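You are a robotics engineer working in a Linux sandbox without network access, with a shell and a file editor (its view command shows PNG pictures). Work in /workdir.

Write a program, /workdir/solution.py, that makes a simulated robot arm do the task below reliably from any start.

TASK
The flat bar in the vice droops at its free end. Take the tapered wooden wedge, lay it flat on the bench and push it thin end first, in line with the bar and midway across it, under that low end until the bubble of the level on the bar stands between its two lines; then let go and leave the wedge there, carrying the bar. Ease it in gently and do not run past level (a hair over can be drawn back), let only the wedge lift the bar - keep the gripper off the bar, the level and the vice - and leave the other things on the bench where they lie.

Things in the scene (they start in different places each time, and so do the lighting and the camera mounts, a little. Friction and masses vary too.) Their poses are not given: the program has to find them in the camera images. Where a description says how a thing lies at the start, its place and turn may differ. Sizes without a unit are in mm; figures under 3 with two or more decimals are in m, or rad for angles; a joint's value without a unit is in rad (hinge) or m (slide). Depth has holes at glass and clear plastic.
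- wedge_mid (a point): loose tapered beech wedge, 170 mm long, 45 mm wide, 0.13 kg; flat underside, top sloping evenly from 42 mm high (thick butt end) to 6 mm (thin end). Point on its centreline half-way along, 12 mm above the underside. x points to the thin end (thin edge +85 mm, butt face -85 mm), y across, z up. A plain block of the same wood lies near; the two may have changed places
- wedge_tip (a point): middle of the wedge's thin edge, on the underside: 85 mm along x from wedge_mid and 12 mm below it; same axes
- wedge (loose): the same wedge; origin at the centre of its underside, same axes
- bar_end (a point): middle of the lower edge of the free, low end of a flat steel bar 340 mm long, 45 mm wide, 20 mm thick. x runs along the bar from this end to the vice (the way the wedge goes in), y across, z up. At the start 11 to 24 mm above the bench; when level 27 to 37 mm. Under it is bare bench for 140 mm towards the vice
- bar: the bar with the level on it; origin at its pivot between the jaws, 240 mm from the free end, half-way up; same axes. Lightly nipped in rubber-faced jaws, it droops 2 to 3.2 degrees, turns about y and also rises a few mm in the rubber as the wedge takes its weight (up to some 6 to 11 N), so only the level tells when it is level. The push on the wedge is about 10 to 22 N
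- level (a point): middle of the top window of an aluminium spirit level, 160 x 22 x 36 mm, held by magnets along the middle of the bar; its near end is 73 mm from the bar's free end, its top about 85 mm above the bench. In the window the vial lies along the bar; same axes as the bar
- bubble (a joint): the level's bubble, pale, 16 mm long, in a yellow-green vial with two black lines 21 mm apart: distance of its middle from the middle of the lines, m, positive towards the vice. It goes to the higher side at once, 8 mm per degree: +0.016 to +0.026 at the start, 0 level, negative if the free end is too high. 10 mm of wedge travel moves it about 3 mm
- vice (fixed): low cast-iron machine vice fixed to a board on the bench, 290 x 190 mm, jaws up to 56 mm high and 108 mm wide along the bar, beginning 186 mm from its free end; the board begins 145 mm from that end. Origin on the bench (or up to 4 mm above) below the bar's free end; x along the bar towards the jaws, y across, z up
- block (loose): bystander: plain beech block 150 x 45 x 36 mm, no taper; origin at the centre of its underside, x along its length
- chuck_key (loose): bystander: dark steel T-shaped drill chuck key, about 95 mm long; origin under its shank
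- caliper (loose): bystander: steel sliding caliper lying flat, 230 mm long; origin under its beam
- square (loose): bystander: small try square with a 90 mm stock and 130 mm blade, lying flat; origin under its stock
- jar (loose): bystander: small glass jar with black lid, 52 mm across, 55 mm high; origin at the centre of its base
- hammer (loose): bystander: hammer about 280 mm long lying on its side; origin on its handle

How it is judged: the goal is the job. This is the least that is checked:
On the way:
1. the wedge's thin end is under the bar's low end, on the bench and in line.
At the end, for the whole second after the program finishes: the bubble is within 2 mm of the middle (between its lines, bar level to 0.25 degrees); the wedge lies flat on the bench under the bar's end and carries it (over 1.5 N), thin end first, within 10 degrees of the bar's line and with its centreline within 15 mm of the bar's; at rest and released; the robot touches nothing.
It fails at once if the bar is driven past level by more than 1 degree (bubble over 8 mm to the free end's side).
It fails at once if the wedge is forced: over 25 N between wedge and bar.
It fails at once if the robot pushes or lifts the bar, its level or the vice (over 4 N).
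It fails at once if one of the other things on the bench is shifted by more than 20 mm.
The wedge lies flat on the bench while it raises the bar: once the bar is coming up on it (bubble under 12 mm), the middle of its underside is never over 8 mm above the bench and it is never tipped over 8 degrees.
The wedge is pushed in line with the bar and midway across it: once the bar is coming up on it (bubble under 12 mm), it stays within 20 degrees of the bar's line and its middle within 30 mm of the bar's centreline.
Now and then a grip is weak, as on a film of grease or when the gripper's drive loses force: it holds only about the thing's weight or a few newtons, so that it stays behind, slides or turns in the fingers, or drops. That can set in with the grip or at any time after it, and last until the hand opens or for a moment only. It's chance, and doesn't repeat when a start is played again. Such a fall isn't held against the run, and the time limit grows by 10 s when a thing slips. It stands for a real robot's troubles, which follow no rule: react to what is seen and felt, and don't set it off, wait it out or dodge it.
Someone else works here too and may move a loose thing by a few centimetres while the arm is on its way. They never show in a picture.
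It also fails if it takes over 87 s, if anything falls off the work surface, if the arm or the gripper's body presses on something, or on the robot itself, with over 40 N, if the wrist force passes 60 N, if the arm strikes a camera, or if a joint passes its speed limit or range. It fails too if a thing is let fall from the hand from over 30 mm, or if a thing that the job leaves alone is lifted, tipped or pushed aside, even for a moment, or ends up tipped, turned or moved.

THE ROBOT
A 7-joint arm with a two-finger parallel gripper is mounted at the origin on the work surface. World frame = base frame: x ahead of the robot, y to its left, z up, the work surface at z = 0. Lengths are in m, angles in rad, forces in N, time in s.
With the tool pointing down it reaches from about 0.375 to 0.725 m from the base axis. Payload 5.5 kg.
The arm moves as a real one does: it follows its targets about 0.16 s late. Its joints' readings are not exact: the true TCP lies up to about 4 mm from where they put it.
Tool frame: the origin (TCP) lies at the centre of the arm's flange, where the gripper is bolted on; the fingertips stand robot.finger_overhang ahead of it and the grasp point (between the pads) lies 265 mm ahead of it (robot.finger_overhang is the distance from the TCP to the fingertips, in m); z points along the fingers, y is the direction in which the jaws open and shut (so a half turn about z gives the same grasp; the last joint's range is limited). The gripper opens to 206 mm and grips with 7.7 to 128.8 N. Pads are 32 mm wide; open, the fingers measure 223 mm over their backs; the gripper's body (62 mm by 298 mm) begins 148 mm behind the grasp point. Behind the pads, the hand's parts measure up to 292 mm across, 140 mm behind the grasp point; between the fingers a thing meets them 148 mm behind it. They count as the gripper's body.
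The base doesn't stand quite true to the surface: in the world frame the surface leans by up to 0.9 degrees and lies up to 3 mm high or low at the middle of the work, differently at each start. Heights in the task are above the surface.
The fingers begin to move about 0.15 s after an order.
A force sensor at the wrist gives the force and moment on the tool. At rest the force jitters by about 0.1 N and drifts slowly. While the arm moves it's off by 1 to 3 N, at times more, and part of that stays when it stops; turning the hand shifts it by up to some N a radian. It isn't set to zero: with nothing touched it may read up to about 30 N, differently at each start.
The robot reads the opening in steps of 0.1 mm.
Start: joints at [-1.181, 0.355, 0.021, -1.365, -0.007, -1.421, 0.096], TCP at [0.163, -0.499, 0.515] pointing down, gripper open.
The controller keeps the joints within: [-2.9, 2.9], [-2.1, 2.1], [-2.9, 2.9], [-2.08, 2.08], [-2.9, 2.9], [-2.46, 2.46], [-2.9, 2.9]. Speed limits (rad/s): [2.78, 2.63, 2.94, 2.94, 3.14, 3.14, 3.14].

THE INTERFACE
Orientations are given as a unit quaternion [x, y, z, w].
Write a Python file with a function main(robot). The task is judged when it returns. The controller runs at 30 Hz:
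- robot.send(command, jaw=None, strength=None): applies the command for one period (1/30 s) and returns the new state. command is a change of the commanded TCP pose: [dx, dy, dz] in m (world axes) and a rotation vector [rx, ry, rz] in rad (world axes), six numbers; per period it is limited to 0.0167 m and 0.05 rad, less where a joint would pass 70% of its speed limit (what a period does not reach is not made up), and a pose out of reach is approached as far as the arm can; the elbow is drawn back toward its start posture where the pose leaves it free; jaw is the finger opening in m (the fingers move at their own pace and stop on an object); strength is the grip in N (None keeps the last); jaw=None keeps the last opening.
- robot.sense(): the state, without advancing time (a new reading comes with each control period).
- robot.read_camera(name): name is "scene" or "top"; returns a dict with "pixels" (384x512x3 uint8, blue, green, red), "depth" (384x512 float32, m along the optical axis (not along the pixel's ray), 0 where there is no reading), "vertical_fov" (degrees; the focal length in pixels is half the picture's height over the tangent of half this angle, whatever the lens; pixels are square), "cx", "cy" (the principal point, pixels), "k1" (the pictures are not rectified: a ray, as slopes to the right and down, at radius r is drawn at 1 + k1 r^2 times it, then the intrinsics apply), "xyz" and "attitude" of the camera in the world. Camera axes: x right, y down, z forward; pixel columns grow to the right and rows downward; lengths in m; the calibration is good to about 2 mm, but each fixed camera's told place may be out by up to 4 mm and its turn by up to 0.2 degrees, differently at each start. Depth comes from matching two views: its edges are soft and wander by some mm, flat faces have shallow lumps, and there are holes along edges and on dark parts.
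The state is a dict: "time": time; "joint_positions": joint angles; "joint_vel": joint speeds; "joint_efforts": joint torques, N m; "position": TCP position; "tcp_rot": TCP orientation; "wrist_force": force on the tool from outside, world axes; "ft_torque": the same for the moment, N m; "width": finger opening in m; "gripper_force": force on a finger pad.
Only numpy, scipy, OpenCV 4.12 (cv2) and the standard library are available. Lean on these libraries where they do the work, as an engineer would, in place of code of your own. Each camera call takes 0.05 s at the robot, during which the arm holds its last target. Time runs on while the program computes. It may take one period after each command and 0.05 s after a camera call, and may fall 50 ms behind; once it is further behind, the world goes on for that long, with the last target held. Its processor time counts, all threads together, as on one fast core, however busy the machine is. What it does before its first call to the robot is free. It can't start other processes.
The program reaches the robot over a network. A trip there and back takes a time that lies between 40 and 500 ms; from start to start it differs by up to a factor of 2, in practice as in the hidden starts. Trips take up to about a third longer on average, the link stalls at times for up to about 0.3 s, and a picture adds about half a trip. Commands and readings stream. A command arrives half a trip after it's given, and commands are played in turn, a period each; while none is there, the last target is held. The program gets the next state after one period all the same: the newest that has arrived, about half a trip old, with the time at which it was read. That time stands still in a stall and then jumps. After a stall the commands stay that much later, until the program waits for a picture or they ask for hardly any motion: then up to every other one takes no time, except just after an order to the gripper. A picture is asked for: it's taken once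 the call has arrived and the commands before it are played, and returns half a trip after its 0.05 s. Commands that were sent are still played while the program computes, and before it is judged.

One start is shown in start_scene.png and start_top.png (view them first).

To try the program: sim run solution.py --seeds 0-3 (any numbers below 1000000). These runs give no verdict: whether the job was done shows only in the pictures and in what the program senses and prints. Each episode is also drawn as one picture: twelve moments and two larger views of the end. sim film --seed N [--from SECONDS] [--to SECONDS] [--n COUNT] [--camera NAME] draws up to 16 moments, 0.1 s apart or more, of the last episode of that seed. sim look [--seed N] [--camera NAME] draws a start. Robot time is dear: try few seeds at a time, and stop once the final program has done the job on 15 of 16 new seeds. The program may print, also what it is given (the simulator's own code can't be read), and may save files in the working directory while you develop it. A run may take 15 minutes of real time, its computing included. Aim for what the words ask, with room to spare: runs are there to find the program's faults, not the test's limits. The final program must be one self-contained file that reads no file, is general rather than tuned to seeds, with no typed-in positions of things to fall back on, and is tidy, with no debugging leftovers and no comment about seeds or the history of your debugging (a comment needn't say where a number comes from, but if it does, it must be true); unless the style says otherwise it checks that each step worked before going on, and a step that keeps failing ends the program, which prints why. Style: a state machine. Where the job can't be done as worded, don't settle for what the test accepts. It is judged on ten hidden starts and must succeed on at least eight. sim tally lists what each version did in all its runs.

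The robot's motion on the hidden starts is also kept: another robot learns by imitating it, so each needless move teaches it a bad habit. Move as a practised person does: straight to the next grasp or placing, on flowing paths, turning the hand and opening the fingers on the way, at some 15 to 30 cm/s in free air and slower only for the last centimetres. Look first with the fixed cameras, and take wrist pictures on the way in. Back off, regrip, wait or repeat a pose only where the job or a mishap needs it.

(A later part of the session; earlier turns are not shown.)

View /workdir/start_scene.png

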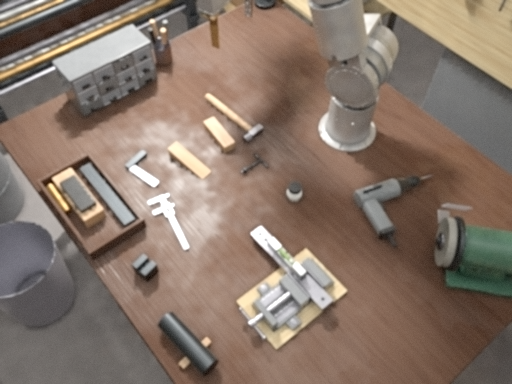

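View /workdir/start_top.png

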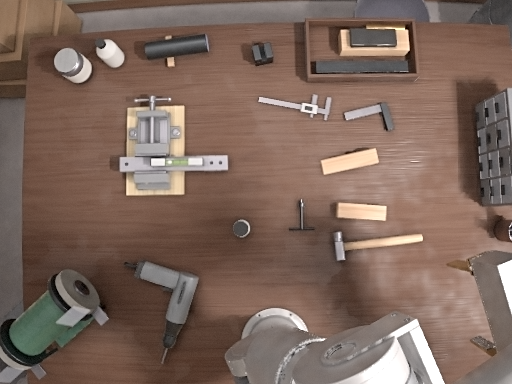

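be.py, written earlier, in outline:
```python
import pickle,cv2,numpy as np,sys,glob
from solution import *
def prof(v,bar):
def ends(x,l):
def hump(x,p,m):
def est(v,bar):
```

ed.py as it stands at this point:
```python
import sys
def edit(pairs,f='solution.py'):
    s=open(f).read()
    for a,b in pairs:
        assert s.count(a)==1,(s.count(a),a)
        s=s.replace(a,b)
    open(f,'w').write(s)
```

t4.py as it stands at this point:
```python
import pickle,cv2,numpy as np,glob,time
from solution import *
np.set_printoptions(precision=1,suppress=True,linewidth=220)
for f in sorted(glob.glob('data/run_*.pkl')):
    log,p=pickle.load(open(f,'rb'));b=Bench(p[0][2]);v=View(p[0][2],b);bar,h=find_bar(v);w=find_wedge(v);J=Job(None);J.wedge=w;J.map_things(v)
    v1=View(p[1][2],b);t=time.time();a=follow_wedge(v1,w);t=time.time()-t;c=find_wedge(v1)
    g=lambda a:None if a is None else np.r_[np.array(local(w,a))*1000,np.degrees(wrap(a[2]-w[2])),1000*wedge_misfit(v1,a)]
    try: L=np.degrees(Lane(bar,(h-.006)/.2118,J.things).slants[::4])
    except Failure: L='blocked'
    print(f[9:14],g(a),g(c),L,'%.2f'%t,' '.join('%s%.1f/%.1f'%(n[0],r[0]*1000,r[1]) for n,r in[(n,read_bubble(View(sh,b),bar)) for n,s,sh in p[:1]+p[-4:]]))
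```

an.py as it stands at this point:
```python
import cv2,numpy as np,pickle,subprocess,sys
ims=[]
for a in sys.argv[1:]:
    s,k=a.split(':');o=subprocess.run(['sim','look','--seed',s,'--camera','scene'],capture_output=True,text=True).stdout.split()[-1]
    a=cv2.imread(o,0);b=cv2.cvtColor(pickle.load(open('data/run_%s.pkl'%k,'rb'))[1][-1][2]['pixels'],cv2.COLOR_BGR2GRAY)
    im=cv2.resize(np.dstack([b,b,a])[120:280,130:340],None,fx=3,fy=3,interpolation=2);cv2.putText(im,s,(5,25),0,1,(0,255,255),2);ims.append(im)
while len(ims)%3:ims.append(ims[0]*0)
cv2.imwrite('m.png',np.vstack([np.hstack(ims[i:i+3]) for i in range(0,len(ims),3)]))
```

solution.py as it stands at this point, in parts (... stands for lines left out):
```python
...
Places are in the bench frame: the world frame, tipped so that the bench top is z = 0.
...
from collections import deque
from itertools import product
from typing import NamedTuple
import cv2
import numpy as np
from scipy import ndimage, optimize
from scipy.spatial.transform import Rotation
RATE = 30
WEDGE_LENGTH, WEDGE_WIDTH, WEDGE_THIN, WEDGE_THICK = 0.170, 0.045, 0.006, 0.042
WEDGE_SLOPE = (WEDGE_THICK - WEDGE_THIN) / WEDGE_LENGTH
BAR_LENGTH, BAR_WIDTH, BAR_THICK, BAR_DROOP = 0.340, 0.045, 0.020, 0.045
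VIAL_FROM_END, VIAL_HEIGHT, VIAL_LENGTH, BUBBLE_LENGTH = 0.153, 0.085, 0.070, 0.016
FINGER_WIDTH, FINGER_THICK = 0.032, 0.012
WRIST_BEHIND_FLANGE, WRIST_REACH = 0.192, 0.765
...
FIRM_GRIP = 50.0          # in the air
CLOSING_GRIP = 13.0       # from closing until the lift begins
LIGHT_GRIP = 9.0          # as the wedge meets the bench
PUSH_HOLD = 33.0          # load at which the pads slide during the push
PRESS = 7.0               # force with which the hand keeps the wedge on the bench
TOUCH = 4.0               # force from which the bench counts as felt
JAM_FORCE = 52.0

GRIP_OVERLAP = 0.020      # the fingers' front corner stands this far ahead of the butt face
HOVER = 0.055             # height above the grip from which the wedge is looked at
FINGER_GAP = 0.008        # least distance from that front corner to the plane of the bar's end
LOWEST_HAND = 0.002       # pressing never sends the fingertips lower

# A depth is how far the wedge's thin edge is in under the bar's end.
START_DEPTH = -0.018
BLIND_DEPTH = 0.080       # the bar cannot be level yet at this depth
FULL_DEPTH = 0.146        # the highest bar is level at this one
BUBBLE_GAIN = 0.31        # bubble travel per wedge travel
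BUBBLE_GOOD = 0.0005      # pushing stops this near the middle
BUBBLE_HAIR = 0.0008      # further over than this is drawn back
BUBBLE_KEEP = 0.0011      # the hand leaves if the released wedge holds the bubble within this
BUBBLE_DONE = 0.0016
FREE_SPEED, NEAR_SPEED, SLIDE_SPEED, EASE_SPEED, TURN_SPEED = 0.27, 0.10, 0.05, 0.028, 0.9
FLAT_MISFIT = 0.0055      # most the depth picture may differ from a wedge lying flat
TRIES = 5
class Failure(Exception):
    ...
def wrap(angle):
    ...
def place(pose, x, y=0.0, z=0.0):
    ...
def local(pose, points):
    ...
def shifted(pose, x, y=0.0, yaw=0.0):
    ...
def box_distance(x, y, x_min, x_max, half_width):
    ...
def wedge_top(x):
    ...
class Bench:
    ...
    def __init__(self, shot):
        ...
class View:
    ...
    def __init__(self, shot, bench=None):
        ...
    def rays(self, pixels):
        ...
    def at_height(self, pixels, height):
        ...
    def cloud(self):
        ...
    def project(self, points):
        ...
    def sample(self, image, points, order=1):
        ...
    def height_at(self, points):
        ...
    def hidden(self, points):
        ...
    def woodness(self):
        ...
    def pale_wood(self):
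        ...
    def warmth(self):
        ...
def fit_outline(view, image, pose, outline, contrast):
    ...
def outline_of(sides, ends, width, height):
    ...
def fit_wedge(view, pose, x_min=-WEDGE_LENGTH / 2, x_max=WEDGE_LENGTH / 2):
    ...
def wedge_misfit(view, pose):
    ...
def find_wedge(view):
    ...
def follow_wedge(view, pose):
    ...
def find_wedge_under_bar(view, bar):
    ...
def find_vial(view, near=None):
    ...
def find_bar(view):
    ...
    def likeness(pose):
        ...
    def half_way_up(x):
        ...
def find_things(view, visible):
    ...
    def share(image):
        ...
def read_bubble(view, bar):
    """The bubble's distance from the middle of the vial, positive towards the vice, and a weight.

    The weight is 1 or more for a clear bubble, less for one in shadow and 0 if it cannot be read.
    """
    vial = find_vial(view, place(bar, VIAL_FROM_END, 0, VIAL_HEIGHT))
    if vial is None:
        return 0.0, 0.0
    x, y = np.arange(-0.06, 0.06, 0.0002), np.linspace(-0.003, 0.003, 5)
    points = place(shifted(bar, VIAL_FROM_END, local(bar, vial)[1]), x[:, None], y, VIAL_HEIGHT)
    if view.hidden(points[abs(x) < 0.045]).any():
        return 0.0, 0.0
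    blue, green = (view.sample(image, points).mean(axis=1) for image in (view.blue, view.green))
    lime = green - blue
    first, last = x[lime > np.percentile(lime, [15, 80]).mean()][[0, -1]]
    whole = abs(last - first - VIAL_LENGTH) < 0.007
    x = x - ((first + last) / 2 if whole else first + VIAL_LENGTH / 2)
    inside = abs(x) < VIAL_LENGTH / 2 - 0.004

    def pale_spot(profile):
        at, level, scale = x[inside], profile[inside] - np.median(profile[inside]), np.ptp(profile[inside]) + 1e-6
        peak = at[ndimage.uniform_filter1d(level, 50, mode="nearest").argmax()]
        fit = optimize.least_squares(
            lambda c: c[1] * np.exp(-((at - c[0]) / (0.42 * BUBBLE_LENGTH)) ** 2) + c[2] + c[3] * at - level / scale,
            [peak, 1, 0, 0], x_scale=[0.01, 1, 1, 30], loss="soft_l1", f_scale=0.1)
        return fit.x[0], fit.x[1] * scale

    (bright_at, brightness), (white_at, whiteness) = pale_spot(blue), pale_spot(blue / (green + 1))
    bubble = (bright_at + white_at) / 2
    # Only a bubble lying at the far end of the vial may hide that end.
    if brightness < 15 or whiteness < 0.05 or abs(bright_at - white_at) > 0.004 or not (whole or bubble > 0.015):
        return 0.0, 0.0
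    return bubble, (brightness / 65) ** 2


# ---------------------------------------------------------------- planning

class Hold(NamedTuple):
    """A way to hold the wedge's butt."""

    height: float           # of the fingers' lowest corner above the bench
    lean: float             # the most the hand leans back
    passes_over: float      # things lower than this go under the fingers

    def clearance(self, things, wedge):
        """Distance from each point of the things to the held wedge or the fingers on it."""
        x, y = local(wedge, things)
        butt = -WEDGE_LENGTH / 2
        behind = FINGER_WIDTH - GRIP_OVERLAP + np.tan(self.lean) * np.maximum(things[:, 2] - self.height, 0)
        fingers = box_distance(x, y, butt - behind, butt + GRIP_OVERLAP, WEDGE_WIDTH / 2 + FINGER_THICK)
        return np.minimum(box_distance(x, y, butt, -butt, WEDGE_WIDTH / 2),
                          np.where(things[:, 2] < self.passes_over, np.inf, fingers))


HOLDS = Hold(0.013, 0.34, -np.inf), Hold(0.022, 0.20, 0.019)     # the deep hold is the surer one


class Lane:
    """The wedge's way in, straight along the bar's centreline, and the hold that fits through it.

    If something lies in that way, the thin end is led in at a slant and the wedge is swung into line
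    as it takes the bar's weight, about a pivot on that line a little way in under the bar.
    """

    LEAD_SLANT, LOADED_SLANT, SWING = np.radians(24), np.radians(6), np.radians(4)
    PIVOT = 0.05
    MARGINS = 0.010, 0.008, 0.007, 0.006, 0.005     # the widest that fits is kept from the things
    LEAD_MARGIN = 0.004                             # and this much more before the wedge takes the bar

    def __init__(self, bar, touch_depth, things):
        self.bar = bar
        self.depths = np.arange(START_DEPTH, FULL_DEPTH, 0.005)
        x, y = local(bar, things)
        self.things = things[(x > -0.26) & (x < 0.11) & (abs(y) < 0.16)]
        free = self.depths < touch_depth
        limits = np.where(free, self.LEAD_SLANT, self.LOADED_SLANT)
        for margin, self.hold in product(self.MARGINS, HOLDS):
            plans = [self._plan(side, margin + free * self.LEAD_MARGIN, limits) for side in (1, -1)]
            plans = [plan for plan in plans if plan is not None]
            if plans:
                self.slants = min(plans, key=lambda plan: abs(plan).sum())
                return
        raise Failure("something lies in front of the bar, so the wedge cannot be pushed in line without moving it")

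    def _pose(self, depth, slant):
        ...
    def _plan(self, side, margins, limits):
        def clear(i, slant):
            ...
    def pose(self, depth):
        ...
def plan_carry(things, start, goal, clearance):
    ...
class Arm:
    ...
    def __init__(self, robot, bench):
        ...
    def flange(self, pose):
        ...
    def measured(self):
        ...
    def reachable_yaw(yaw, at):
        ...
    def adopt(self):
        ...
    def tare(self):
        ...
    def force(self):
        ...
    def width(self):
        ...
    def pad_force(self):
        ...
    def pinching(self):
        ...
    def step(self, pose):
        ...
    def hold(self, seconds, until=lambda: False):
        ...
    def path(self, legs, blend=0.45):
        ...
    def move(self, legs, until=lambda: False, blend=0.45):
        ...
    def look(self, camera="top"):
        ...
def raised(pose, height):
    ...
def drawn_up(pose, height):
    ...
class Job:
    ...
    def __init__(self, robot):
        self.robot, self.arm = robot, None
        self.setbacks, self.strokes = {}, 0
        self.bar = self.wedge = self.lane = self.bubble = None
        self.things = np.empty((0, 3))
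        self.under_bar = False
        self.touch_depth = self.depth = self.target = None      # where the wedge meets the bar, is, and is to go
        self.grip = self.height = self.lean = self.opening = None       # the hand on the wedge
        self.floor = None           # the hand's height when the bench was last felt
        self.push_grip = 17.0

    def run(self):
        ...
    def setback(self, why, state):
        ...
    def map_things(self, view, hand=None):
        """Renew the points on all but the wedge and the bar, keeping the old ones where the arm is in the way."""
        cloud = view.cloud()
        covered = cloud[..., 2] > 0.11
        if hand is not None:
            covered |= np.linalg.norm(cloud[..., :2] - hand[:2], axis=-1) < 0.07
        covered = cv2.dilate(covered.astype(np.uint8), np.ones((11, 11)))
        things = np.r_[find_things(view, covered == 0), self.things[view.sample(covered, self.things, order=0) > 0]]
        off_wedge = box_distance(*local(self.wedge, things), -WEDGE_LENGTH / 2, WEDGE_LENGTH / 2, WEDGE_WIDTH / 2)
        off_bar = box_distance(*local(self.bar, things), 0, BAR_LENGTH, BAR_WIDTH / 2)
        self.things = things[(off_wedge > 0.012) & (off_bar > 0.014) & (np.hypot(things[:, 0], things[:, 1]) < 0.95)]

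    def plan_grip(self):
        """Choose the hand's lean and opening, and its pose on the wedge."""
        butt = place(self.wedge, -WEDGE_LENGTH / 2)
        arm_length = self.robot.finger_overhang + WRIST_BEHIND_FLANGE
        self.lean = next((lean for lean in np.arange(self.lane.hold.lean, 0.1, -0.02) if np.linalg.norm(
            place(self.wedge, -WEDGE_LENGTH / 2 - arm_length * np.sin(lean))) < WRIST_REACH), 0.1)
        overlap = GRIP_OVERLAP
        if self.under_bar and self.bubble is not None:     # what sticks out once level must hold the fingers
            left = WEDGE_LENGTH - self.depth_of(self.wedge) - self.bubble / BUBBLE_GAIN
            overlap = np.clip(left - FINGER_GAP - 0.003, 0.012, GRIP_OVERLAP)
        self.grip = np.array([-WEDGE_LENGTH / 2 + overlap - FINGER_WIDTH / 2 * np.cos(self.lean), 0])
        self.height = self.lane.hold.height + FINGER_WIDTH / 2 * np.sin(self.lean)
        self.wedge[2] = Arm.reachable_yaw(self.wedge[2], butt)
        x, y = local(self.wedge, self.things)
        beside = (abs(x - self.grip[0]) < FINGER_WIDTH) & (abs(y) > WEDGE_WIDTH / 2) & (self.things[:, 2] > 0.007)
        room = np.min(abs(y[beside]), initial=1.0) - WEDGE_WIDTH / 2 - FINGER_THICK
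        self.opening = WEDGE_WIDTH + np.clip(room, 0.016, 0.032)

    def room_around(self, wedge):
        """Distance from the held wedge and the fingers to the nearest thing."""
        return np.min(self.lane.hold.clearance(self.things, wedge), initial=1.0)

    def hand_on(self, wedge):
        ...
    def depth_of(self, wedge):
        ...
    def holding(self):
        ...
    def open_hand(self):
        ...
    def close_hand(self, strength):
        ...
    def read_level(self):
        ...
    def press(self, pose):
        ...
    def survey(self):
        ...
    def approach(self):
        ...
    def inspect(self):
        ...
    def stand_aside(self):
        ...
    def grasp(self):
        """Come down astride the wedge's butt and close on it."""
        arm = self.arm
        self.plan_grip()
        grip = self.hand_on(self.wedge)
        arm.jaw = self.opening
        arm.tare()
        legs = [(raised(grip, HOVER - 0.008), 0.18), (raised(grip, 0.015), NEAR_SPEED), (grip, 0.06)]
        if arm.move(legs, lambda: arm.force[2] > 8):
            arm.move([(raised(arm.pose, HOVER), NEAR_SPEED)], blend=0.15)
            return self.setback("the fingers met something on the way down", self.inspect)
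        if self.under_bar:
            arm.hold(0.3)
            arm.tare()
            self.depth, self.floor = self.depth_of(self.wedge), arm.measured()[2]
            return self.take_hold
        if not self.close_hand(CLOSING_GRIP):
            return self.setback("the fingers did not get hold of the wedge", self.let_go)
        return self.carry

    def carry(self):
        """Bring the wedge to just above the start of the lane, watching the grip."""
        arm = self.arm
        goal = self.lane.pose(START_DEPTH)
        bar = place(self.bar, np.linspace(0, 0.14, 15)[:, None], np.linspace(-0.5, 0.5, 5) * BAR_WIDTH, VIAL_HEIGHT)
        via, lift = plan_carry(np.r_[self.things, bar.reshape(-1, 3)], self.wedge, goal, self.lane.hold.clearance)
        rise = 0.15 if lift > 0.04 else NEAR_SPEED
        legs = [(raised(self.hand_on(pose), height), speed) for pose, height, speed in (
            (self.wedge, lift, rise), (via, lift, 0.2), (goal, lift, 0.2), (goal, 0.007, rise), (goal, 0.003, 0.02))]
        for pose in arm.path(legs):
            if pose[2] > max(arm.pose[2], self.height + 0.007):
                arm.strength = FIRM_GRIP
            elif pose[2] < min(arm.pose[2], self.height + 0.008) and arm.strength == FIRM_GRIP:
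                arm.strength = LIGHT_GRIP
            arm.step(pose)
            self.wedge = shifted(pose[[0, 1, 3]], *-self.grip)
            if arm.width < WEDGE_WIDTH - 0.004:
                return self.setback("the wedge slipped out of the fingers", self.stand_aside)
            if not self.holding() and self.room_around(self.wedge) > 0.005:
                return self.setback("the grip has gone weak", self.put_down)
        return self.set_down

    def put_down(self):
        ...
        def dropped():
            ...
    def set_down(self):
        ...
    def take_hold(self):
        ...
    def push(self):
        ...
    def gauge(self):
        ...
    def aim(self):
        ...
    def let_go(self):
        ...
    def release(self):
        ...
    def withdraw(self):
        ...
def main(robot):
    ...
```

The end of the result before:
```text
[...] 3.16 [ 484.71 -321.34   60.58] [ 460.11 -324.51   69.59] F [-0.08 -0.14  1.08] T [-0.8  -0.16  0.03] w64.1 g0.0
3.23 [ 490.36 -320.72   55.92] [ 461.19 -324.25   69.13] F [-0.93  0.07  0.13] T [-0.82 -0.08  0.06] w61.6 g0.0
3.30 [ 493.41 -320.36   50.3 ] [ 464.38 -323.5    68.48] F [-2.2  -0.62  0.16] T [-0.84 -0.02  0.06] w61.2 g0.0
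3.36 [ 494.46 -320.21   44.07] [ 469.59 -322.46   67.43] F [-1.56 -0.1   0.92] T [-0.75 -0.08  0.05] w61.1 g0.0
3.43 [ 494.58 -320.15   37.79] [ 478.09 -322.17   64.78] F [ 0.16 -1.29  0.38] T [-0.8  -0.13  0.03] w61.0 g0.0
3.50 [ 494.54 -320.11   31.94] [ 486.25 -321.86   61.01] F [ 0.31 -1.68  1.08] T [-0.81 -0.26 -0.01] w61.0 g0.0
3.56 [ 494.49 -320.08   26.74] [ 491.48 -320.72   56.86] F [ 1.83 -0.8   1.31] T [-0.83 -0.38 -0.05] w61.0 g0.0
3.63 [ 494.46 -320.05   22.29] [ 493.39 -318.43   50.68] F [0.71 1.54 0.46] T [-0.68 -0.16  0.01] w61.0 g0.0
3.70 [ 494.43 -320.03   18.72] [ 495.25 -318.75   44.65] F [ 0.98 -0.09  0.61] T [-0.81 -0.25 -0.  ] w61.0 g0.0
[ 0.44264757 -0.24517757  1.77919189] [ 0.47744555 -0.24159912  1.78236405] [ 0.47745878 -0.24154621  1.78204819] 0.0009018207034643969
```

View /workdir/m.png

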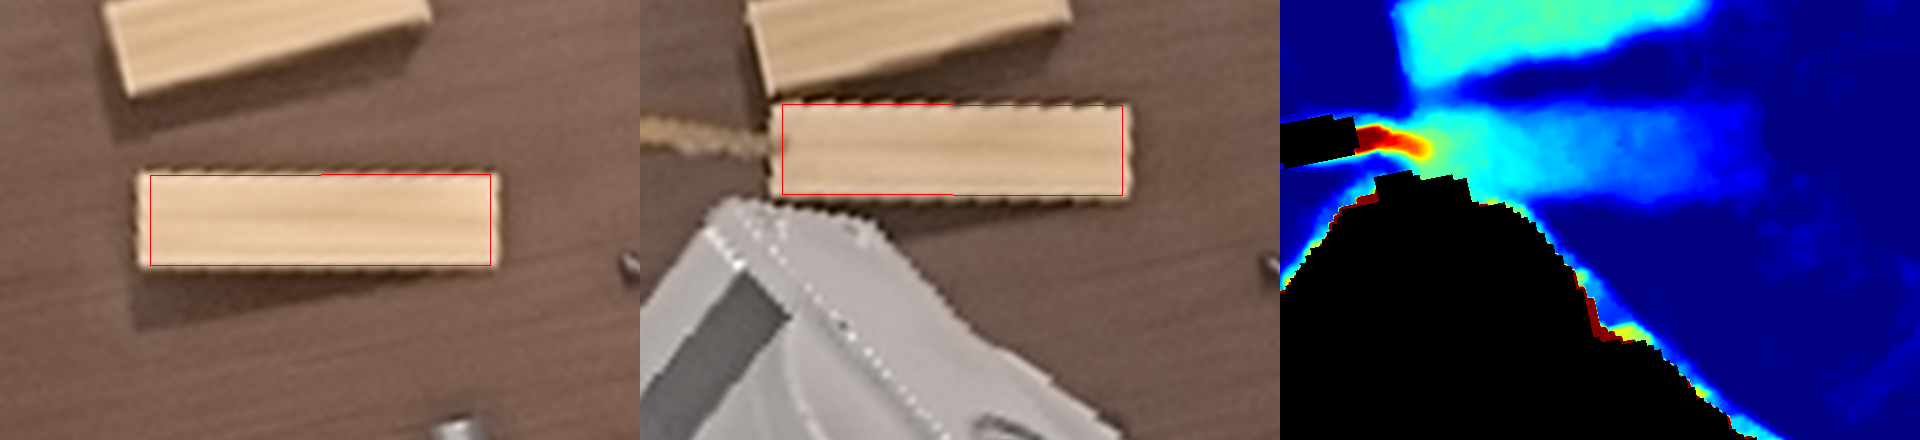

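```bash
cd /workdir && cat > mc.py <<'E'
import pickle,numpy as np,glob
from solution import *
rng=np.random.default_rng(0);R=[];off=[]
for f in sorted(glob.glob('data/run_*.pkl')):
    log,p=pickle.load(open(f,'rb'));b=Bench(p[0][2]);J=Job(None);v=View(p[0][2],b);J.bar,h=find_bar(v);J.wedge=find_wedge(v);J.map_things(v)
    x,y=local(J.wedge,J.things);T=J.things[(abs(x)<.25)&(abs(y)<.15)]
    def gap(w,ov,z):
        x,y=local(w,T);m=(x>-.085+ov-.032-.012)&(x<-.085+ov+.006)&(T[:,2]>z);return np.min(abs(y[m]),initial=1)-.0225
    g0=gap(J.wedge,.02,.008);n=[]
    for i in range(400):
        a,r=rng.uniform(0,6.283),rng.uniform(.015,.035);w=J.wedge+[r*np.cos(a),r*np.sin(a),0]
        if len(T) and box_distance(*local(w,T),-.085,.085,.0225).min()<.003: continue
        n.append([gap(w,.02,.008),max(gap(w,o,.004) for o in np.arange(.02,.121,.01))])
    n=np.array(n);R.append([[(n[:,k]<t).mean() for t in(.016,.02,.024)] for k in(0,1)]);print(f[9:14],'%.0f'%(g0*1000),np.round(R[-1],2).tolist())
print(np.mean(R,0))
E
python mc.py
cat > vv.py <<'E'
import pickle,cv2,numpy as np,sys
from solution import *
ims=[]
for k in sys.argv[1:]:
    log,p=pickle.load(open('data/run_%s.pkl'%k,'rb'));b=Bench(p[0][2]);bar,h=find_bar(View(p[0][2],b));r=[]
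    for n,s,sh in p[-5:]:
        v=View(sh,b);X,Y=np.meshgrid(np.arange(-300,300)*.0002,np.arange(-70,70)*.0002);P=place(bar,X+.153,Y,.085)
        im=np.dstack([v.sample(c,P,order=3) for c in(v.blue,v.green,v.red)]).clip(0,255).astype(np.uint8);u,w=read_bubble(v,bar)
        cv2.putText(im,'%s %.1f w%.1f'%(n,u*1000,w),(5,20),0,.7,(0,0,255),2);r.append(im)
    ims.append(np.vstack(r))
cv2.imwrite('m.png',np.hstack(ims))
E
python vv.py 75090 55493
```

View /workdir/m.png

```text
10057 115 [[0.0, 0.0, 0.0], [0.0, 0.0, 0.0]]
11348 978 [[0.0, 0.0, 0.0], [0.0, 0.0, 0.0]]
18372 97 [[0.0, 0.0, 0.0], [0.0, 0.0, 0.0]]
23991 38 [[0.1, 0.16, 0.23], [0.0, 0.0, 0.0]]
31270 -15 [[0.44, 0.48, 0.48], [0.0, 0.0, 0.0]]
34651 73 [[0.0, 0.0, 0.0], [0.0, 0.0, 0.0]]
35403 102 [[0.0, 0.0, 0.0], [0.0, 0.0, 0.0]]
35856 -21 [[0.53, 0.53, 0.53], [0.0, 0.0, 0.0]]
36482 51 [[0.0, 0.02, 0.06], [0.0, 0.0, 0.0]]
36930 -2 [[0.46, 0.48, 0.49], [0.0, 0.0, 0.0]]
39548 49 [[0.02, 0.06, 0.1], [0.0, 0.04, 0.08]]
41472 978 [[0.0, 0.0, 0.0], [0.0, 0.0, 0.0]]
45032 978 [[0.0, 0.0, 0.0], [0.0, 0.0, 0.0]]
48498 37 [[0.15, 0.24, 0.31], [0.0, 0.0, 0.0]]
51257 88 [[0.2, 0.22, 0.24], [0.0, 0.0, 0.0]]
52311 68 [[0.0, 0.0, 0.0], [0.0, 0.0, 0.0]]
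55493 54 [[0.0, 0.0, 0.02], [0.0, 0.0, 0.0]]
56695 -15 [[0.5, 0.53, 0.53], [0.0, 0.0, 0.0]]
57718 49 [[0.01, 0.04, 0.09], [0.0, 0.0, 0.0]]
60115 84 [[0.0, 0.0, 0.0], [0.0, 0.0, 0.0]]
61561 81 [[0.0, 0.0, 0.0], [0.0, 0.0, 0.0]]
62938 -7 [[0.41, 0.46, 0.49], [0.0, 0.0, 0.0]]
63089 978 [[0.0, 0.0, 0.0], [0.0, 0.0, 0.0]]
64714 78 [[0.0, 0.0, 0.0], [0.0, 0.0, 0.0]]
64837 978 [[0.0, 0.0, 0.0], [0.0, 0.0, 0.0]]
67501 116 [[0.0, 0.0, 0.0], [0.0, 0.0, 0.0]]
6910. -16 [[0.5, 0.52, 0.52], [0.0, 0.0, 0.0]]
75090 90 [[0.0, 0.0, 0.0], [0.0, 0.0, 0.0]]
77628 38 [[0.12, 0.19, 0.27], [0.0, 0.0, 0.0]]
77953 978 [[0.0, 0.0, 0.0], [0.0, 0.0, 0.0]]
78059 978 [[0.0, 0.0, 0.0], [0.0, 0.0, 0.0]]
80195 978 [[0.0, 0.0, 0.0], [0.0, 0.0, 0.0]]
83321 978 [[0.0, 0.0, 0.0], [0.0, 0.0, 0.0]]
84119 92 [[0.0, 0.0, 0.0], [0.0, 0.0, 0.0]]
[[0.10109902 0.11520567 0.12819846]
 [0.00014706 0.00102941 0.00242647]]
```

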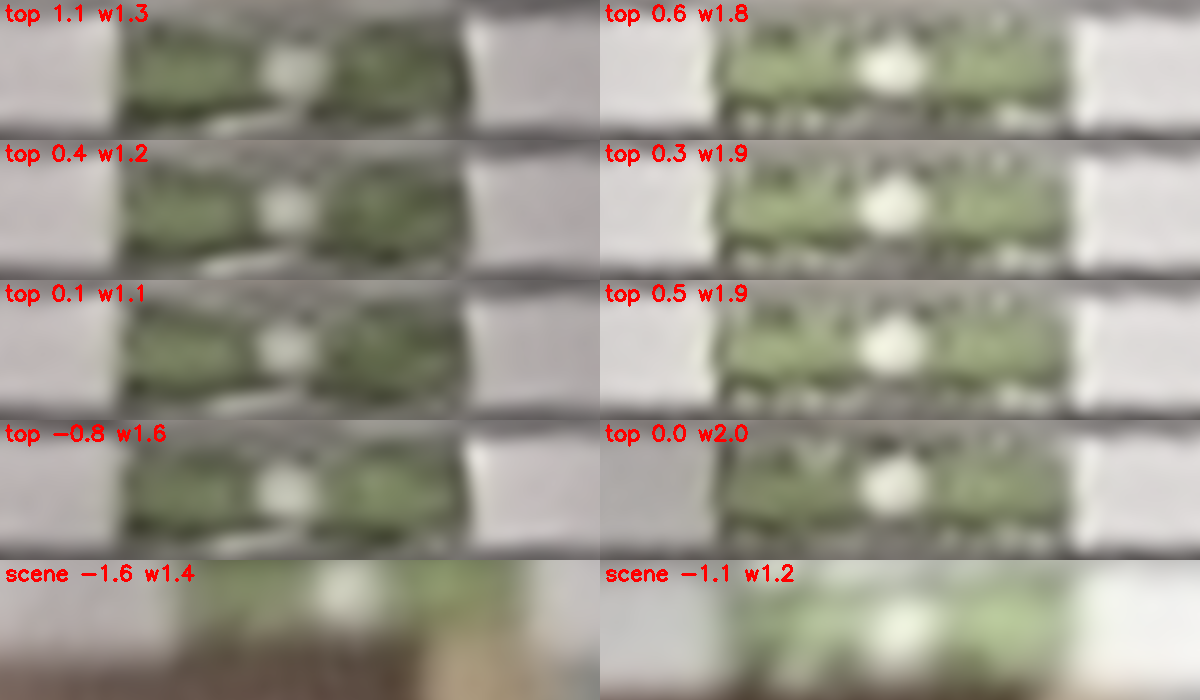

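```bash
cd /workdir && cat > of.py <<'E'
import pickle,numpy as np,glob
from solution import *
o=[]
for f in sorted(glob.glob('data/run_*.pkl')):
    log,p=pickle.load(open(f,'rb'))
    if len(p)<5: continue
    b=Bench(p[0][2]);A=Arm.__new__(Arm);A.robot=type('r',(),{'finger_overhang':.2769});A.bench=b
    for n,s,sh in p[2:4]:
        if n=='top' and 8<s['gripper_force']<10:
            A.state=s;h=A.measured();w=fit_wedge(View(sh,b),shifted(h[[0,1,3]],.08),x_min=-.04)
            if w is not None:o.append(np.array(local(shifted([*place(w,.03)[:2],h[3]],-.03),h))*1000)
o=np.array(o);print(np.sort(o[:,1]).round(1),o.std(0))
for k in('31270','35856','56695','6910.'):
    f=glob.glob('data/run_%s*'%k.strip('.'))[0];log,p=pickle.load(open(f,'rb'));b=Bench(p[0][2]);J=Job(None);v=View(p[0][2],b);J.bar,h=find_bar(v);J.wedge=find_wedge(v);J.map_things(v)
    x,y=local(J.wedge,J.things);m=(abs(x+.085)<.04)&(abs(y)<.05);print(k,np.c_[x[m],y[m],J.things[m,2]].__mul__(1000).round()[:12].tolist())
E
python of.py
cat > be2.py <<'E'
import pickle,cv2,numpy as np,sys,glob
from solution import *
from be import prof,hump
np.set_printoptions(precision=2,suppress=True,linewidth=220,sign=' ')
def glob_(x,l):
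    t=np.percentile(l,[15,80]).mean();i=np.flatnonzero(l>t);a,b=i[0],i[-1]
    return np.interp(t,l[a-1:a+1],x[a-1:a+1]),np.interp(t,l[b:b+2][::-1],x[b:b+2][::-1])
def loc(x,l,e,ins=(4,9),out=(4,9)):
    r=[]
    for end,sg in zip(e,(1,-1)):
        u=(x-end)*sg;hi=l[(u>ins[0])&(u<ins[1])].mean();lo=l[(u<-out[0])&(u>-out[1])].mean();m=abs(u)<=ins[0]
        r.append(end+sg*(u[m].max()+.25-((l[m]-lo)/(hi-lo)).sum()*.5))
    return r
def est(v,bar):
    r=prof(v,bar)
    if r is None: return None
    x,(b,g,r)=r;e=glob_(x,g-b);m=np.mean(e)
    bub=(hump(x,b,m)+hump(x,b/g,m))/2
    return bub-np.array([m,np.mean(glob_(x,(g-b)/g)),np.mean(loc(x,g-b,e)),np.mean(loc(x,(g-b)/g,e)),np.mean(loc(x,b,e)),np.mean(loc(x,np.log(b),e)),np.mean(loc(x,g,e))])
A=[]
for f in sorted(glob.glob('data/run_*.pkl')):
    log,p=pickle.load(open(f,'rb'))
    if len(p)<6: continue
    b=Bench(p[0][2]);bar,h=find_bar(View(p[0][2],b))
    T=[est(View(sh,b),bar) for n,s,sh in p if n=='top' and s['time']>5][-3:];S=est(View(p[-1][2],b),bar)
    if len(T)<3 or any(e is None for e in T+[S]): continue
    A.append(T+[S])
    if f[9:14] in('75090','55493'):print(np.array(A[-1]))
A=np.array(A);print(len(A),'G-B ratio locG-B locratio locB loclogB locG')
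for n,d in(('top1-top2',A[:,0]-A[:,1]),('top2-top3',A[:,1]-A[:,2]),('top1-scene',A[:,0]-A[:,3]),('top3-scene',A[:,2]-A[:,3])):print(n,'mean',d.mean(0),'sd',d.std(0),'max',abs(d).max(0))
print('top3 mean',A[:,2].mean(0),'sd',A[:,2].std(0))
E
sed -i '/^A=\[\]/,$d' be.py; python be2.py
```

```text
[-5.4 -3.7 -2.8 -2.4 -1.9 -1.8 -1.4 -0.8 -0.7 -0.5 -0.5 -0.3  1.7  1.7
  2.2  2.7  3.2  3.2  3.4  3.4] [1.76166604 2.53625235]
31270 [[-98.0, -17.0, 42.0], [-99.0, -11.0, 42.0], [-100.0, -8.0, 42.0]]
35856 [[-97.0, -2.0, 40.0]]
56695 [[-98.0, 8.0, 39.0], [-98.0, 11.0, 39.0]]
6910. [[-97.0, 6.0, 39.0]]
[[ 0.34  0.19  0.21  0.19 -0.07 -0.01 -0.11]
 [ 0.47  0.26  0.28  0.25 -0.01  0.03 -0.06]
 [-0.03  0.47  0.04  0.2   0.2   0.3   0.38]
 [-0.99  0.13 -0.76 -0.55 -0.06 -0.04  0.33]]
[[ 0.41 -0.69  0.15 -0.16 -0.81 -0.83 -1.05]
 [ 0.19 -0.83  0.01 -0.3  -0.93 -0.95 -1.16]
 [-0.82 -1.22 -0.72 -1.02 -1.43 -1.53 -1.62]
 [-1.67 -1.26 -1.44 -1.36 -1.21 -1.2  -1.11]]
24 G-B ratio locG-B locratio locB loclogB locG
top1-top2 mean [ -0.    -0.01   0.    -0.01 -12.58 -14.68   0.01] sd [  0.15   0.14   0.19   0.18  60.19  70.27   0.34] max [   0.44    0.44    0.52    0.56  301.24  351.67    1.19]
top2-top3 mean [-0.07 -0.14 -0.09 -0.14 19.03 21.79 -0.35] sd [   0.47    0.38    0.45    0.46   92.42  105.79    0.79] max [   1.16    1.29    1.11    1.44  462.23  529.15    3.03]
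top1-scene mean [ 0.29 -0.29  0.17 -0.08  2.37  2.7  -2.05] sd [  1.     0.77   0.96   0.95  15.66  17.39   4.07] max [  2.79   2.11   2.61   2.29  77.31  85.95  16.65]
top3-scene mean [ 0.36 -0.14  0.26  0.07 -4.08 -4.41 -1.7 ] sd [  0.79   0.72   0.75   0.82  16.63  18.2    4.14] max [  2.23   1.26   1.97   1.9   83.69  91.53  16.52]
top3 mean [ 0.13 -0.01  0.11  0.04 -3.69 -4.   -0.07] sd [  0.48   0.59   0.5    0.58  16.77  18.34   2.07]
```

```bash
cd /workdir && cat >> be2.py <<'E'
for a in A: print('G-B',a[1:,0],'ratio',a[1:,1],'locB',a[1:,4].clip(-9,9))
ref=np.median(np.concatenate([A[:,:,0],A[:,:,1],A[:,:,4],A[:,:,6]],1),1)
for w in(0,.3,.5,.7,1):
    e=(1-w)*A[:,:,0]+w*A[:,:,1];print(w,'vs ref',(e-ref[:,None]).std(0),abs(e-ref[:,None]).max(0),'t2-t3',abs(e[:,1]-e[:,2]).max(),'t1-sc',(e[:,1]-e[:,3]).std())
E
python be2.py | tail -29
```

```text
G-B [-0.14 -0.06 -0.43] ratio [-0.34 -0.26 -0.09] locB [-0.49 -0.4   0.08]
G-B [-0.15  0.29  1.46] ratio [ 0.75  0.72  1.55] locB [ 0.4   0.69  1.73]
G-B [-0.11 -0.12 -0.52] ratio [-0.22 -0.29 -0.44] locB [-0.84 -0.89 -0.2 ]
G-B [ 0.27  0.26  0.33] ratio [ 0.37  0.17  0.51] locB [ 0.02 -0.33  0.83]
G-B [ 0.06  0.05  0.08] ratio [-0.11 -0.02  0.68] locB [-0.65 -0.41  1.36]
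G-B [-0.35 -0.32  0.03] ratio [-1.26 -1.27 -0.25] locB [-1.83 -2.02 -0.21]
G-B [ 0.69  1.08  1.6 ] ratio [-0.32  0.21  1.35] locB [-0.43 -0.26  1.63]
G-B [ 0.51  0.73  1.6 ] ratio [ 0.63  0.73  1.95] locB [ 0.39  0.4   1.61]
G-B [ 0.   -0.35 -0.9 ] ratio [-0.08 -0.4  -0.81] locB [-0.15 -0.18 -0.56]
G-B [-0.12  0.63 -1.04] ratio [ 0.04  0.75 -0.25] locB [-0.05  0.65 -0.43]
G-B [-0.03 -0.14 -0.82] ratio [-0.61 -0.71 -0.42] locB [ 9.   -9.   -0.34]
G-B [ 0.47 -0.03 -0.99] ratio [ 0.26  0.47  0.13] locB [-0.01  0.2  -0.06]
G-B [ 0.02  0.03  0.21] ratio [-0.38 -0.4   0.54] locB [-0.9  -0.94  1.29]
G-B [ 0.61  0.59 -0.72] ratio [ 0.26  0.2  -0.4 ] locB [-0.47 -0.56 -0.17]
G-B [ 0.04 -0.08  0.13] ratio [-0.41 -0.54  0.61] locB [-1.04 -1.07  1.59]
G-B [-0.37  0.79 -0.1 ] ratio [ 0.07  1.    0.28] locB [-0.1   1.06  0.61]
G-B [ 0.02 -0.29 -0.18] ratio [ 0.09  0.02 -0.03] locB [ 0.    0.46  0.3 ]
G-B [-0.08  0.04 -0.13] ratio [-0.1   0.3   0.28] locB [-0.33  0.31  1.09]
G-B [ 0.15 -0.41 -2.64] ratio [-0.13  0.03 -1.24] locB [-0.24 -0.05 -1.41]
G-B [ 0.19 -0.82 -1.67] ratio [-0.83 -1.22 -1.26] locB [-0.93 -1.43 -1.21]
G-B [-0.01  0.16 -0.86] ratio [-0.06  0.06 -0.56] locB [-0.48 -0.14 -0.08]
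G-B [-0.24  0.87 -0.26] ratio [-0.94  0.35 -0.18] locB [-1.43  0.66  0.05]
G-B [-0.39 -0.47 -0.77] ratio [-0.69 -0.75 -0.37] locB [-0.85 -0.78 -0.1 ]
G-B [ 0.47  0.66  1.06] ratio [ 0.45  0.62  1.45] locB [ 0.4   0.55  2.02]
0 vs ref [ 0.46  0.43  0.42  0.85] [ 1.49  1.26  1.11  2.42] t2-t3 1.156204680005716 t1-sc 0.9519685835790067
0.3 vs ref [ 0.36  0.32  0.35  0.77] [ 1.16  0.96  0.93  2.  ] t2-t3 1.167770671332217 t1-sc 0.8518498421990124
0.5 vs ref [ 0.31  0.27  0.32  0.73] [ 0.94  0.76  0.82  1.72] t2-t3 1.204078927636719 t1-sc 0.7945830118100797
0.7 vs ref [ 0.27  0.23  0.31  0.68] [ 0.72  0.65  0.84  1.45] t2-t3 1.2403871839412208 t1-sc 0.7469707235077748
1 vs ref [ 0.27  0.23  0.32  0.63] [ 0.73  0.73  0.9   1.46] t2-t3 1.2948495683979737 t1-sc 0.6978803295906364
```

```bash
cd /workdir && cp solution.py v19.py && python - <<'E'
from ed import edit
s=open('solution.py').read()
a=s.index('class Hold(NamedTuple)');b=s.index('class Lane:')
s=s[:a]+'''class Hold(NamedTuple):
    """A way to hold the wedge by its sides."""

    overlap: float          # the fingers' front corner stands this far ahead of the butt face
    height: float           # their lowest corner stands this far above the bench
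    lean: float             # the most the hand leans back
    passes_over: float      # things lower than this go under the fingers

    def _span(self, things):
        """The x of the fingers' back and front edges, at the height of each point of the things."""
        front = self.overlap - WEDGE_LENGTH / 2
        return front - FINGER_WIDTH - np.tan(self.lean) * np.maximum(things[:, 2] - self.height, 0), front

    def clearance(self, things, wedge):
        """Distance from each point of the things to the held wedge or the fingers on it."""
        x, y = local(wedge, things)
        fingers = box_distance(x, y, *self._span(things), WEDGE_WIDTH / 2 + FINGER_THICK)
        return np.minimum(box_distance(x, y, -WEDGE_LENGTH / 2, WEDGE_LENGTH / 2, WEDGE_WIDTH / 2),
                          np.where(things[:, 2] < self.passes_over, np.inf, fingers))

    def play(self, things, wedge):
        """How much wider than a finger the narrower gap beside the wedge is, where the fingers come down."""
        x, y = local(wedge, things)
        back, front = self._span(things)
        beside = (x > back - 0.008) & (x < front + 0.008) & (abs(y) > WEDGE_WIDTH / 2)
        return np.min(abs(y[beside & (things[:, 2] > self.passes_over)]), initial=1.0) - WEDGE_WIDTH / 2 - FINGER_THICK


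# The wedge is pushed by its butt, held deep if possible. A forward hold only fetches it out of a tight spot.
BUTT_HOLDS = Hold(0.020, 0.013, 0.34, -np.inf), Hold(0.020, 0.022, 0.20, 0.019)
FORWARD_HOLDS = tuple(Hold(overlap, 0.010, 0.10, -np.inf) for overlap in np.linspace(0.05, 0.12, 8))


'''+s[b:]
open('solution.py','w').write(s)
edit([
("GRIP_OVERLAP = 0.020      # the fingers' front corner stands this far ahead of the butt face\n",""),
("FINGER_GAP = 0.008        # least distance from that front corner to the plane of the bar's end\n",
 "FINGER_GAP = 0.008        # least distance from the fingers' front corner to the plane of the bar's end\n"
 "GOOD_PLAY = 0.016         # a gap this much wider than a finger takes it safely\n"
 "LEAST_PLAY = 0.012\n"),
("product(self.MARGINS, HOLDS)","product(self.MARGINS, BUTT_HOLDS)"),
("    lime = green - blue\n","    lime = (green - blue) / (green + 20)        # much the same in light and shadow\n"),
("self.grip = self.height = self.lean = self.opening = None       # the hand on the wedge",
 "self.hold = self.height = self.lean = self.opening = None       # the hand on the wedge\n        self.grip = np.zeros(2)     # its place there; the y is what camera and arm disagree by"),
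('''        off_wedge = box_distance(*local(self.wedge, things), -WEDGE_LENGTH / 2, WEDGE_LENGTH / 2, WEDGE_WIDTH / 2)
''','''        butt = -WEDGE_LENGTH / 2 - 0.008       # depth smears the tall butt backwards
        off_wedge = box_distance(*local(self.wedge, things), butt, WEDGE_LENGTH / 2, WEDGE_WIDTH / 2)
'''),
('''        """Choose the hand's lean and opening, and its pose on the wedge."""
        butt = place(self.wedge, -WEDGE_LENGTH / 2)
''','''        """Choose a hold that the fingers have room for, and the hand's opening, lean and pose on the wedge."""
        holds = (self.lane.hold,) + (() if self.under_bar else FORWARD_HOLDS)
        self.hold = max(holds, key=lambda hold: min(hold.play(self.things, self.wedge), GOOD_PLAY))
        play = self.hold.play(self.things, self.wedge)
        if play < LEAST_PLAY:
            raise Failure("there is no room for the fingers beside the wedge")
        self.opening = WEDGE_WIDTH + min(play, 2 * GOOD_PLAY)
'''),
("np.arange(self.lane.hold.lean, 0.1, -0.02)","np.arange(self.hold.lean, 0.1, -0.02)"),
("overlap = GRIP_OVERLAP\n","overlap = self.hold.overlap\n"),
("0.012, GRIP_OVERLAP)","0.012, overlap)"),
("self.grip = np.array([-WEDGE_LENGTH / 2 + overlap - FINGER_WIDTH / 2 * np.cos(self.lean), 0])","self.grip[0] = -WEDGE_LENGTH / 2 + overlap - FINGER_WIDTH / 2 * np.cos(self.lean)"),
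("self.height = self.lane.hold.height +","self.height = self.hold.height +"),
('''Arm.reachable_yaw(self.wedge[2], butt)
        x, y = local(self.wedge, self.things)
        beside = (abs(x - self.grip[0]) < FINGER_WIDTH) & (abs(y) > WEDGE_WIDTH / 2) & (self.things[:, 2] > 0.007)
        room = np.min(abs(y[beside]), initial=1.0) - WEDGE_WIDTH / 2 - FINGER_THICK
        self.opening = WEDGE_WIDTH + np.clip(room, 0.016, 0.032)
''','''Arm.reachable_yaw(self.wedge[2], place(self.wedge, -WEDGE_LENGTH / 2))

    def clearing(self):
        """Where to lay a wedge held forward so that its butt is free: at the lane's start, or else close by."""
        places = [self.lane.pose(START_DEPTH)] + [shifted(self.wedge, 0, y) for y in (0.03, -0.03, 0.06, -0.06)]
        return max(places, key=lambda pose: min(self.lane.hold.play(self.things, pose) - GOOD_PLAY,
                                                self.room_around(pose) - 0.006, 0.004))
'''),
("np.min(self.lane.hold.clearance(self.things, wedge), initial=1.0)","np.min(self.hold.clearance(self.things, wedge), initial=1.0)"),
('"""Come down astride the wedge\'s butt and close on it."""','"""Come down astride the wedge and close on it."""'),
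('''        """Bring the wedge to just above the start of the lane, watching the grip."""
        arm = self.arm
        goal = self.lane.pose(START_DEPTH)
''','''        """Bring the wedge to just above the start of the lane, or a clearing, watching the grip."""
        arm = self.arm
        by_butt = self.hold in BUTT_HOLDS
        goal = self.lane.pose(START_DEPTH) if by_butt else self.clearing()
'''),
("goal, self.lane.hold.clearance)","goal, self.hold.clearance)"),
('''        return self.set_down

''','''        return self.set_down if by_butt else self.setback("the wedge's butt was hemmed in", self.change_hold)

    def change_hold(self):
        """Lay down a wedge that is held forward, and go over to its butt."""
        arm = self.arm
        arm.move([(self.hand_on(self.wedge), 0.02)], blend=0.2)
        self.open_hand()
        self.plan_grip()
        arm.move([(raised(arm.pose, HOVER), 0.15), (raised(self.hand_on(self.wedge), HOVER), 0.18)])
        return self.inspect

'''),
])
E
awk 'length>120' solution.py; python - <<'E'
import pickle,glob,numpy as np,solution as S,v19 as O
d=[];lost=[]
for f in sorted(glob.glob('data/run_*.pkl')):
    log,p=pickle.load(open(f,'rb'));b=S.Bench(p[0][2]);bar,h=S.find_bar(S.View(p[0][2],b))
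    for n,s,sh in p:
        v=S.View(sh,b);a,wa=S.read_bubble(v,bar);o,wo=O.read_bubble(v,bar)
        if wa and wo:d.append(a-o)
        elif wa or wo:lost.append((f[9:14],n,round(s['time']),round(a*1e3),round(o*1e3),bool(wa)))
    J=S.Job(None);J.robot=type('r',(),{'finger_overhang':.2769});J.bar=bar;o=[]
    for i in range(min(2,len(p))):
        v=S.View(p[i][2],b);w=S.find_wedge(v) if i==0 else S.follow_wedge(v,J.wedge)
        if w is None: continue
        J.wedge=w;J.map_things(v,None if i==0 else S.place(w,-.08))
        try:
            J.lane=S.Lane(bar,(np.clip(h,.011,.024)-.006)/.2118,J.things);J.plan_grip();o+=[round(J.hold.overlap*1e3),round(J.opening*1e3),round(J.lane.hold.play(J.things,J.lane.pose(-.018))*1e3),'|']
        except S.Failure as e:o.append(str(e)[:14])
    print(f[9:14],*o)
d=np.array(d)*1e3;print(len(d),d.mean(),d.std(),np.sort(abs(d))[-6:],lost)
E
```

```text
10057 20 77 40 | 20 77 38 |
11348 something lies something lies
18372 20 77 247 | 20 77 261 |
23991 20 71 14 | 120 59 14 |
31270 20 77 47 | 20 77 44 |
34651 20 77 209 | 20 77 205 |
35403 20 77 110 | 20 77 111 |
35856 20 77 73 | 20 77 52 |
36482 something lies something lies
36930 something lies something lies
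39548 20 77 27 | 20 77 30 |
41472 something lies something lies
45032 20 77 39 | 20 77 39 |
48498 20 70 117 | 20 77 117 |
51257 20 77 14 | 20 77 12 |
52311 20 77 60 | 20 77 60 |
55493 20 77 317 | 20 77 318 |
56695 something lies something lies
57718 20 77 36 | 20 77 37 |
60115 20 77 13 | 20 77 13 |
61561 20 77 17 | 20 77 17 |
62938 20 77 126 | 20 77 126 |
63089 something lies something lies
64714 20 77 60 | 20 77 171 |
64837 20 77 15 | 20 77 17 |
67501 something lies something lies
6910. 20 77 87 |
75090 20 77 16 | 20 77 16 |
77628 20 71 18 | 20 68 17 |
77953 something lies something lies
78059 20 77 53 | 20 77 53 |
80195 20 77 226 | 20 77 229 |
83321 something lies
84119 20 77 62 | 20 77 62 |
266 -0.0843776899719765 0.5690533547911947 [1.64569818 1.7175134  1.74862897 1.91830226 1.9436783  1.97367125] []
```

```bash
cd /workdir && python - <<'E'
from ed import edit
edit([
('''        holds = (self.lane.hold,) + (() if self.under_bar else FORWARD_HOLDS)
        self.hold = max(holds, key=lambda hold: min(hold.play(self.things, self.wedge), GOOD_PLAY))
''','''        self.hold = self.lane.hold
        if self.hold.play(self.things, self.wedge) < LEAST_PLAY and not self.under_bar:
            self.hold = max(FORWARD_HOLDS, key=lambda hold: min(hold.play(self.things, self.wedge), GOOD_PLAY))
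'''),
('''GOOD_PLAY = 0.016         # a gap this much wider than a finger takes it safely
LEAST_PLAY = 0.012
''','''GOOD_PLAY = 0.020         # a gap this much wider than a finger takes it with ease
LEAST_PLAY = 0.013        # and this is the tightest a finger is put into
FULL_PLAY = 0.032         # the hand opens no more than this beyond the wedge's width
'''),
("min(play, 2 * GOOD_PLAY)","min(play, FULL_PLAY)"),
("self.room_around(pose) - 0.006, 0.004))","self.room_around(pose) - 0.010, 0))"),
])
E
cat > ghost.txt <<'E'

_map = Job.map_things
def map_things(self, view, hand=None):
    _map(self, view, hand)
    if hand is not None and not hasattr(self,'ghost'):
        self.ghost = place(self.wedge, np.linspace(-.11,-.06,15), .038, .03)
    if hasattr(self,'ghost'): self.things=np.r_[self.things,self.ghost]
Job.map_things=map_things
E
cat solution.py wrap.txt > dev.py; cat solution.py ghost.txt wrap.txt > devf.py; sim run dev.py --seeds 3005 | grep -v -E ' s  (aim|gauge)'; sim run devf.py --seeds 3001,3004 | grep -v -E ' s  (aim|gauge)'; sim tally | tail -3
```

```text
seed 3005: ran (26.1 s, 0.28 s of it while the program computed)
  peaks (forces smoothed over 0.04 s; joint_speed as a share of its limit): {'wrist_N': 29.64, 'joint_speed': 0.34}; upsets: ['wedge was moved 35 mm at 1.9 s']
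  printed:
      0.0 s  survey
      0.4 s  approach
      2.4 s  inspect
      2.8 s  grasp
      4.9 s  carry
             the wedge's butt was hemmed in
      6.0 s  change_hold
      8.2 s  inspect
      8.6 s  grasp
     10.3 s  carry
     13.1 s  set_down
     14.4 s  push
             bubble +10.9 mm
     18.1 s  push
             bubble +0.8 mm
     20.4 s  push
             bubble +0.5 mm
     21.7 s  release
             bubble +0.4 mm
     22.8 s  withdraw
             bubble +0.3 mm
    done: the wedge carries the bar level
    key 23991
seed 3005 drawn, picture: /workdir/pics/film_120_3005.png
1 run
seed 3001: ran (30.67 s, 0.37 s of it while the program computed)
  peaks (forces smoothed over 0.04 s; joint_speed as a share of its limit): {'wrist_N': 32.19, 'joint_speed': 0.25}
  printed:
      0.0 s  survey
      0.4 s  approach
      2.8 s  inspect
      3.2 s  grasp
      5.3 s  carry
             the wedge's butt was hemmed in
      7.3 s  change_hold
      9.5 s  inspect
     10.0 s  grasp
     11.6 s  carry
     12.6 s  set_down
             the bench is not felt through the wedge
     14.3 s  let_go
     15.4 s  inspect
     16.1 s  grasp
     17.7 s  carry
     18.7 s  set_down
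     19.9 s  push
             bubble +13.1 mm
     23.5 s  push
             bubble +2.3 mm
     25.7 s  push
             bubble +0.3 mm
     26.8 s  release
             bubble +0.3 mm
     27.6 s  withdraw
             bubble +0.7 mm
    done: the wedge carries the bar level
    key 10676
seed 3004: ran (26.19 s, 0.35 s of it while the program computed)
  peaks (forces smoothed over 0.04 s; joint_speed as a share of its limit): {'wrist_N': 32.73, 'joint_speed': 0.22}
  printed:
      0.0 s  survey
      0.4 s  approach
      2.8 s  inspect
      3.3 s  grasp
      5.5 s  carry
             the wedge's butt was hemmed in
      7.8 s  change_hold
     10.0 s  inspect
     10.5 s  grasp
     12.2 s  carry
     13.2 s  set_down
     14.4 s  push
             bubble +12.0 mm
     18.1 s  push
             bubble +2.3 mm
     20.2 s  push
             bubble -0.1 mm
     21.7 s  release
             bubble -0.0 mm
     22.6 s  withdraw
             bubble +0.5 mm
    done: the wedge carries the bar level
    key 27003
seed 3001 drawn, picture: /workdir/pics/film_122_3001.png
seed 3004 drawn, picture: /workdir/pics/film_122_3004.png
2 run
version 20, dev.py: 1 runs, on seeds 3005; peak wrist force 30 N, highest fall 0 mm, largest shift of a thing to be left alone 0 mm
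version 21, devf.py: 2 runs, on seeds 3001,3004; peak wrist force 33 N, highest fall 0 mm, largest shift of a thing to be left alone 0 mm
The program as it stands hasn't run.
```

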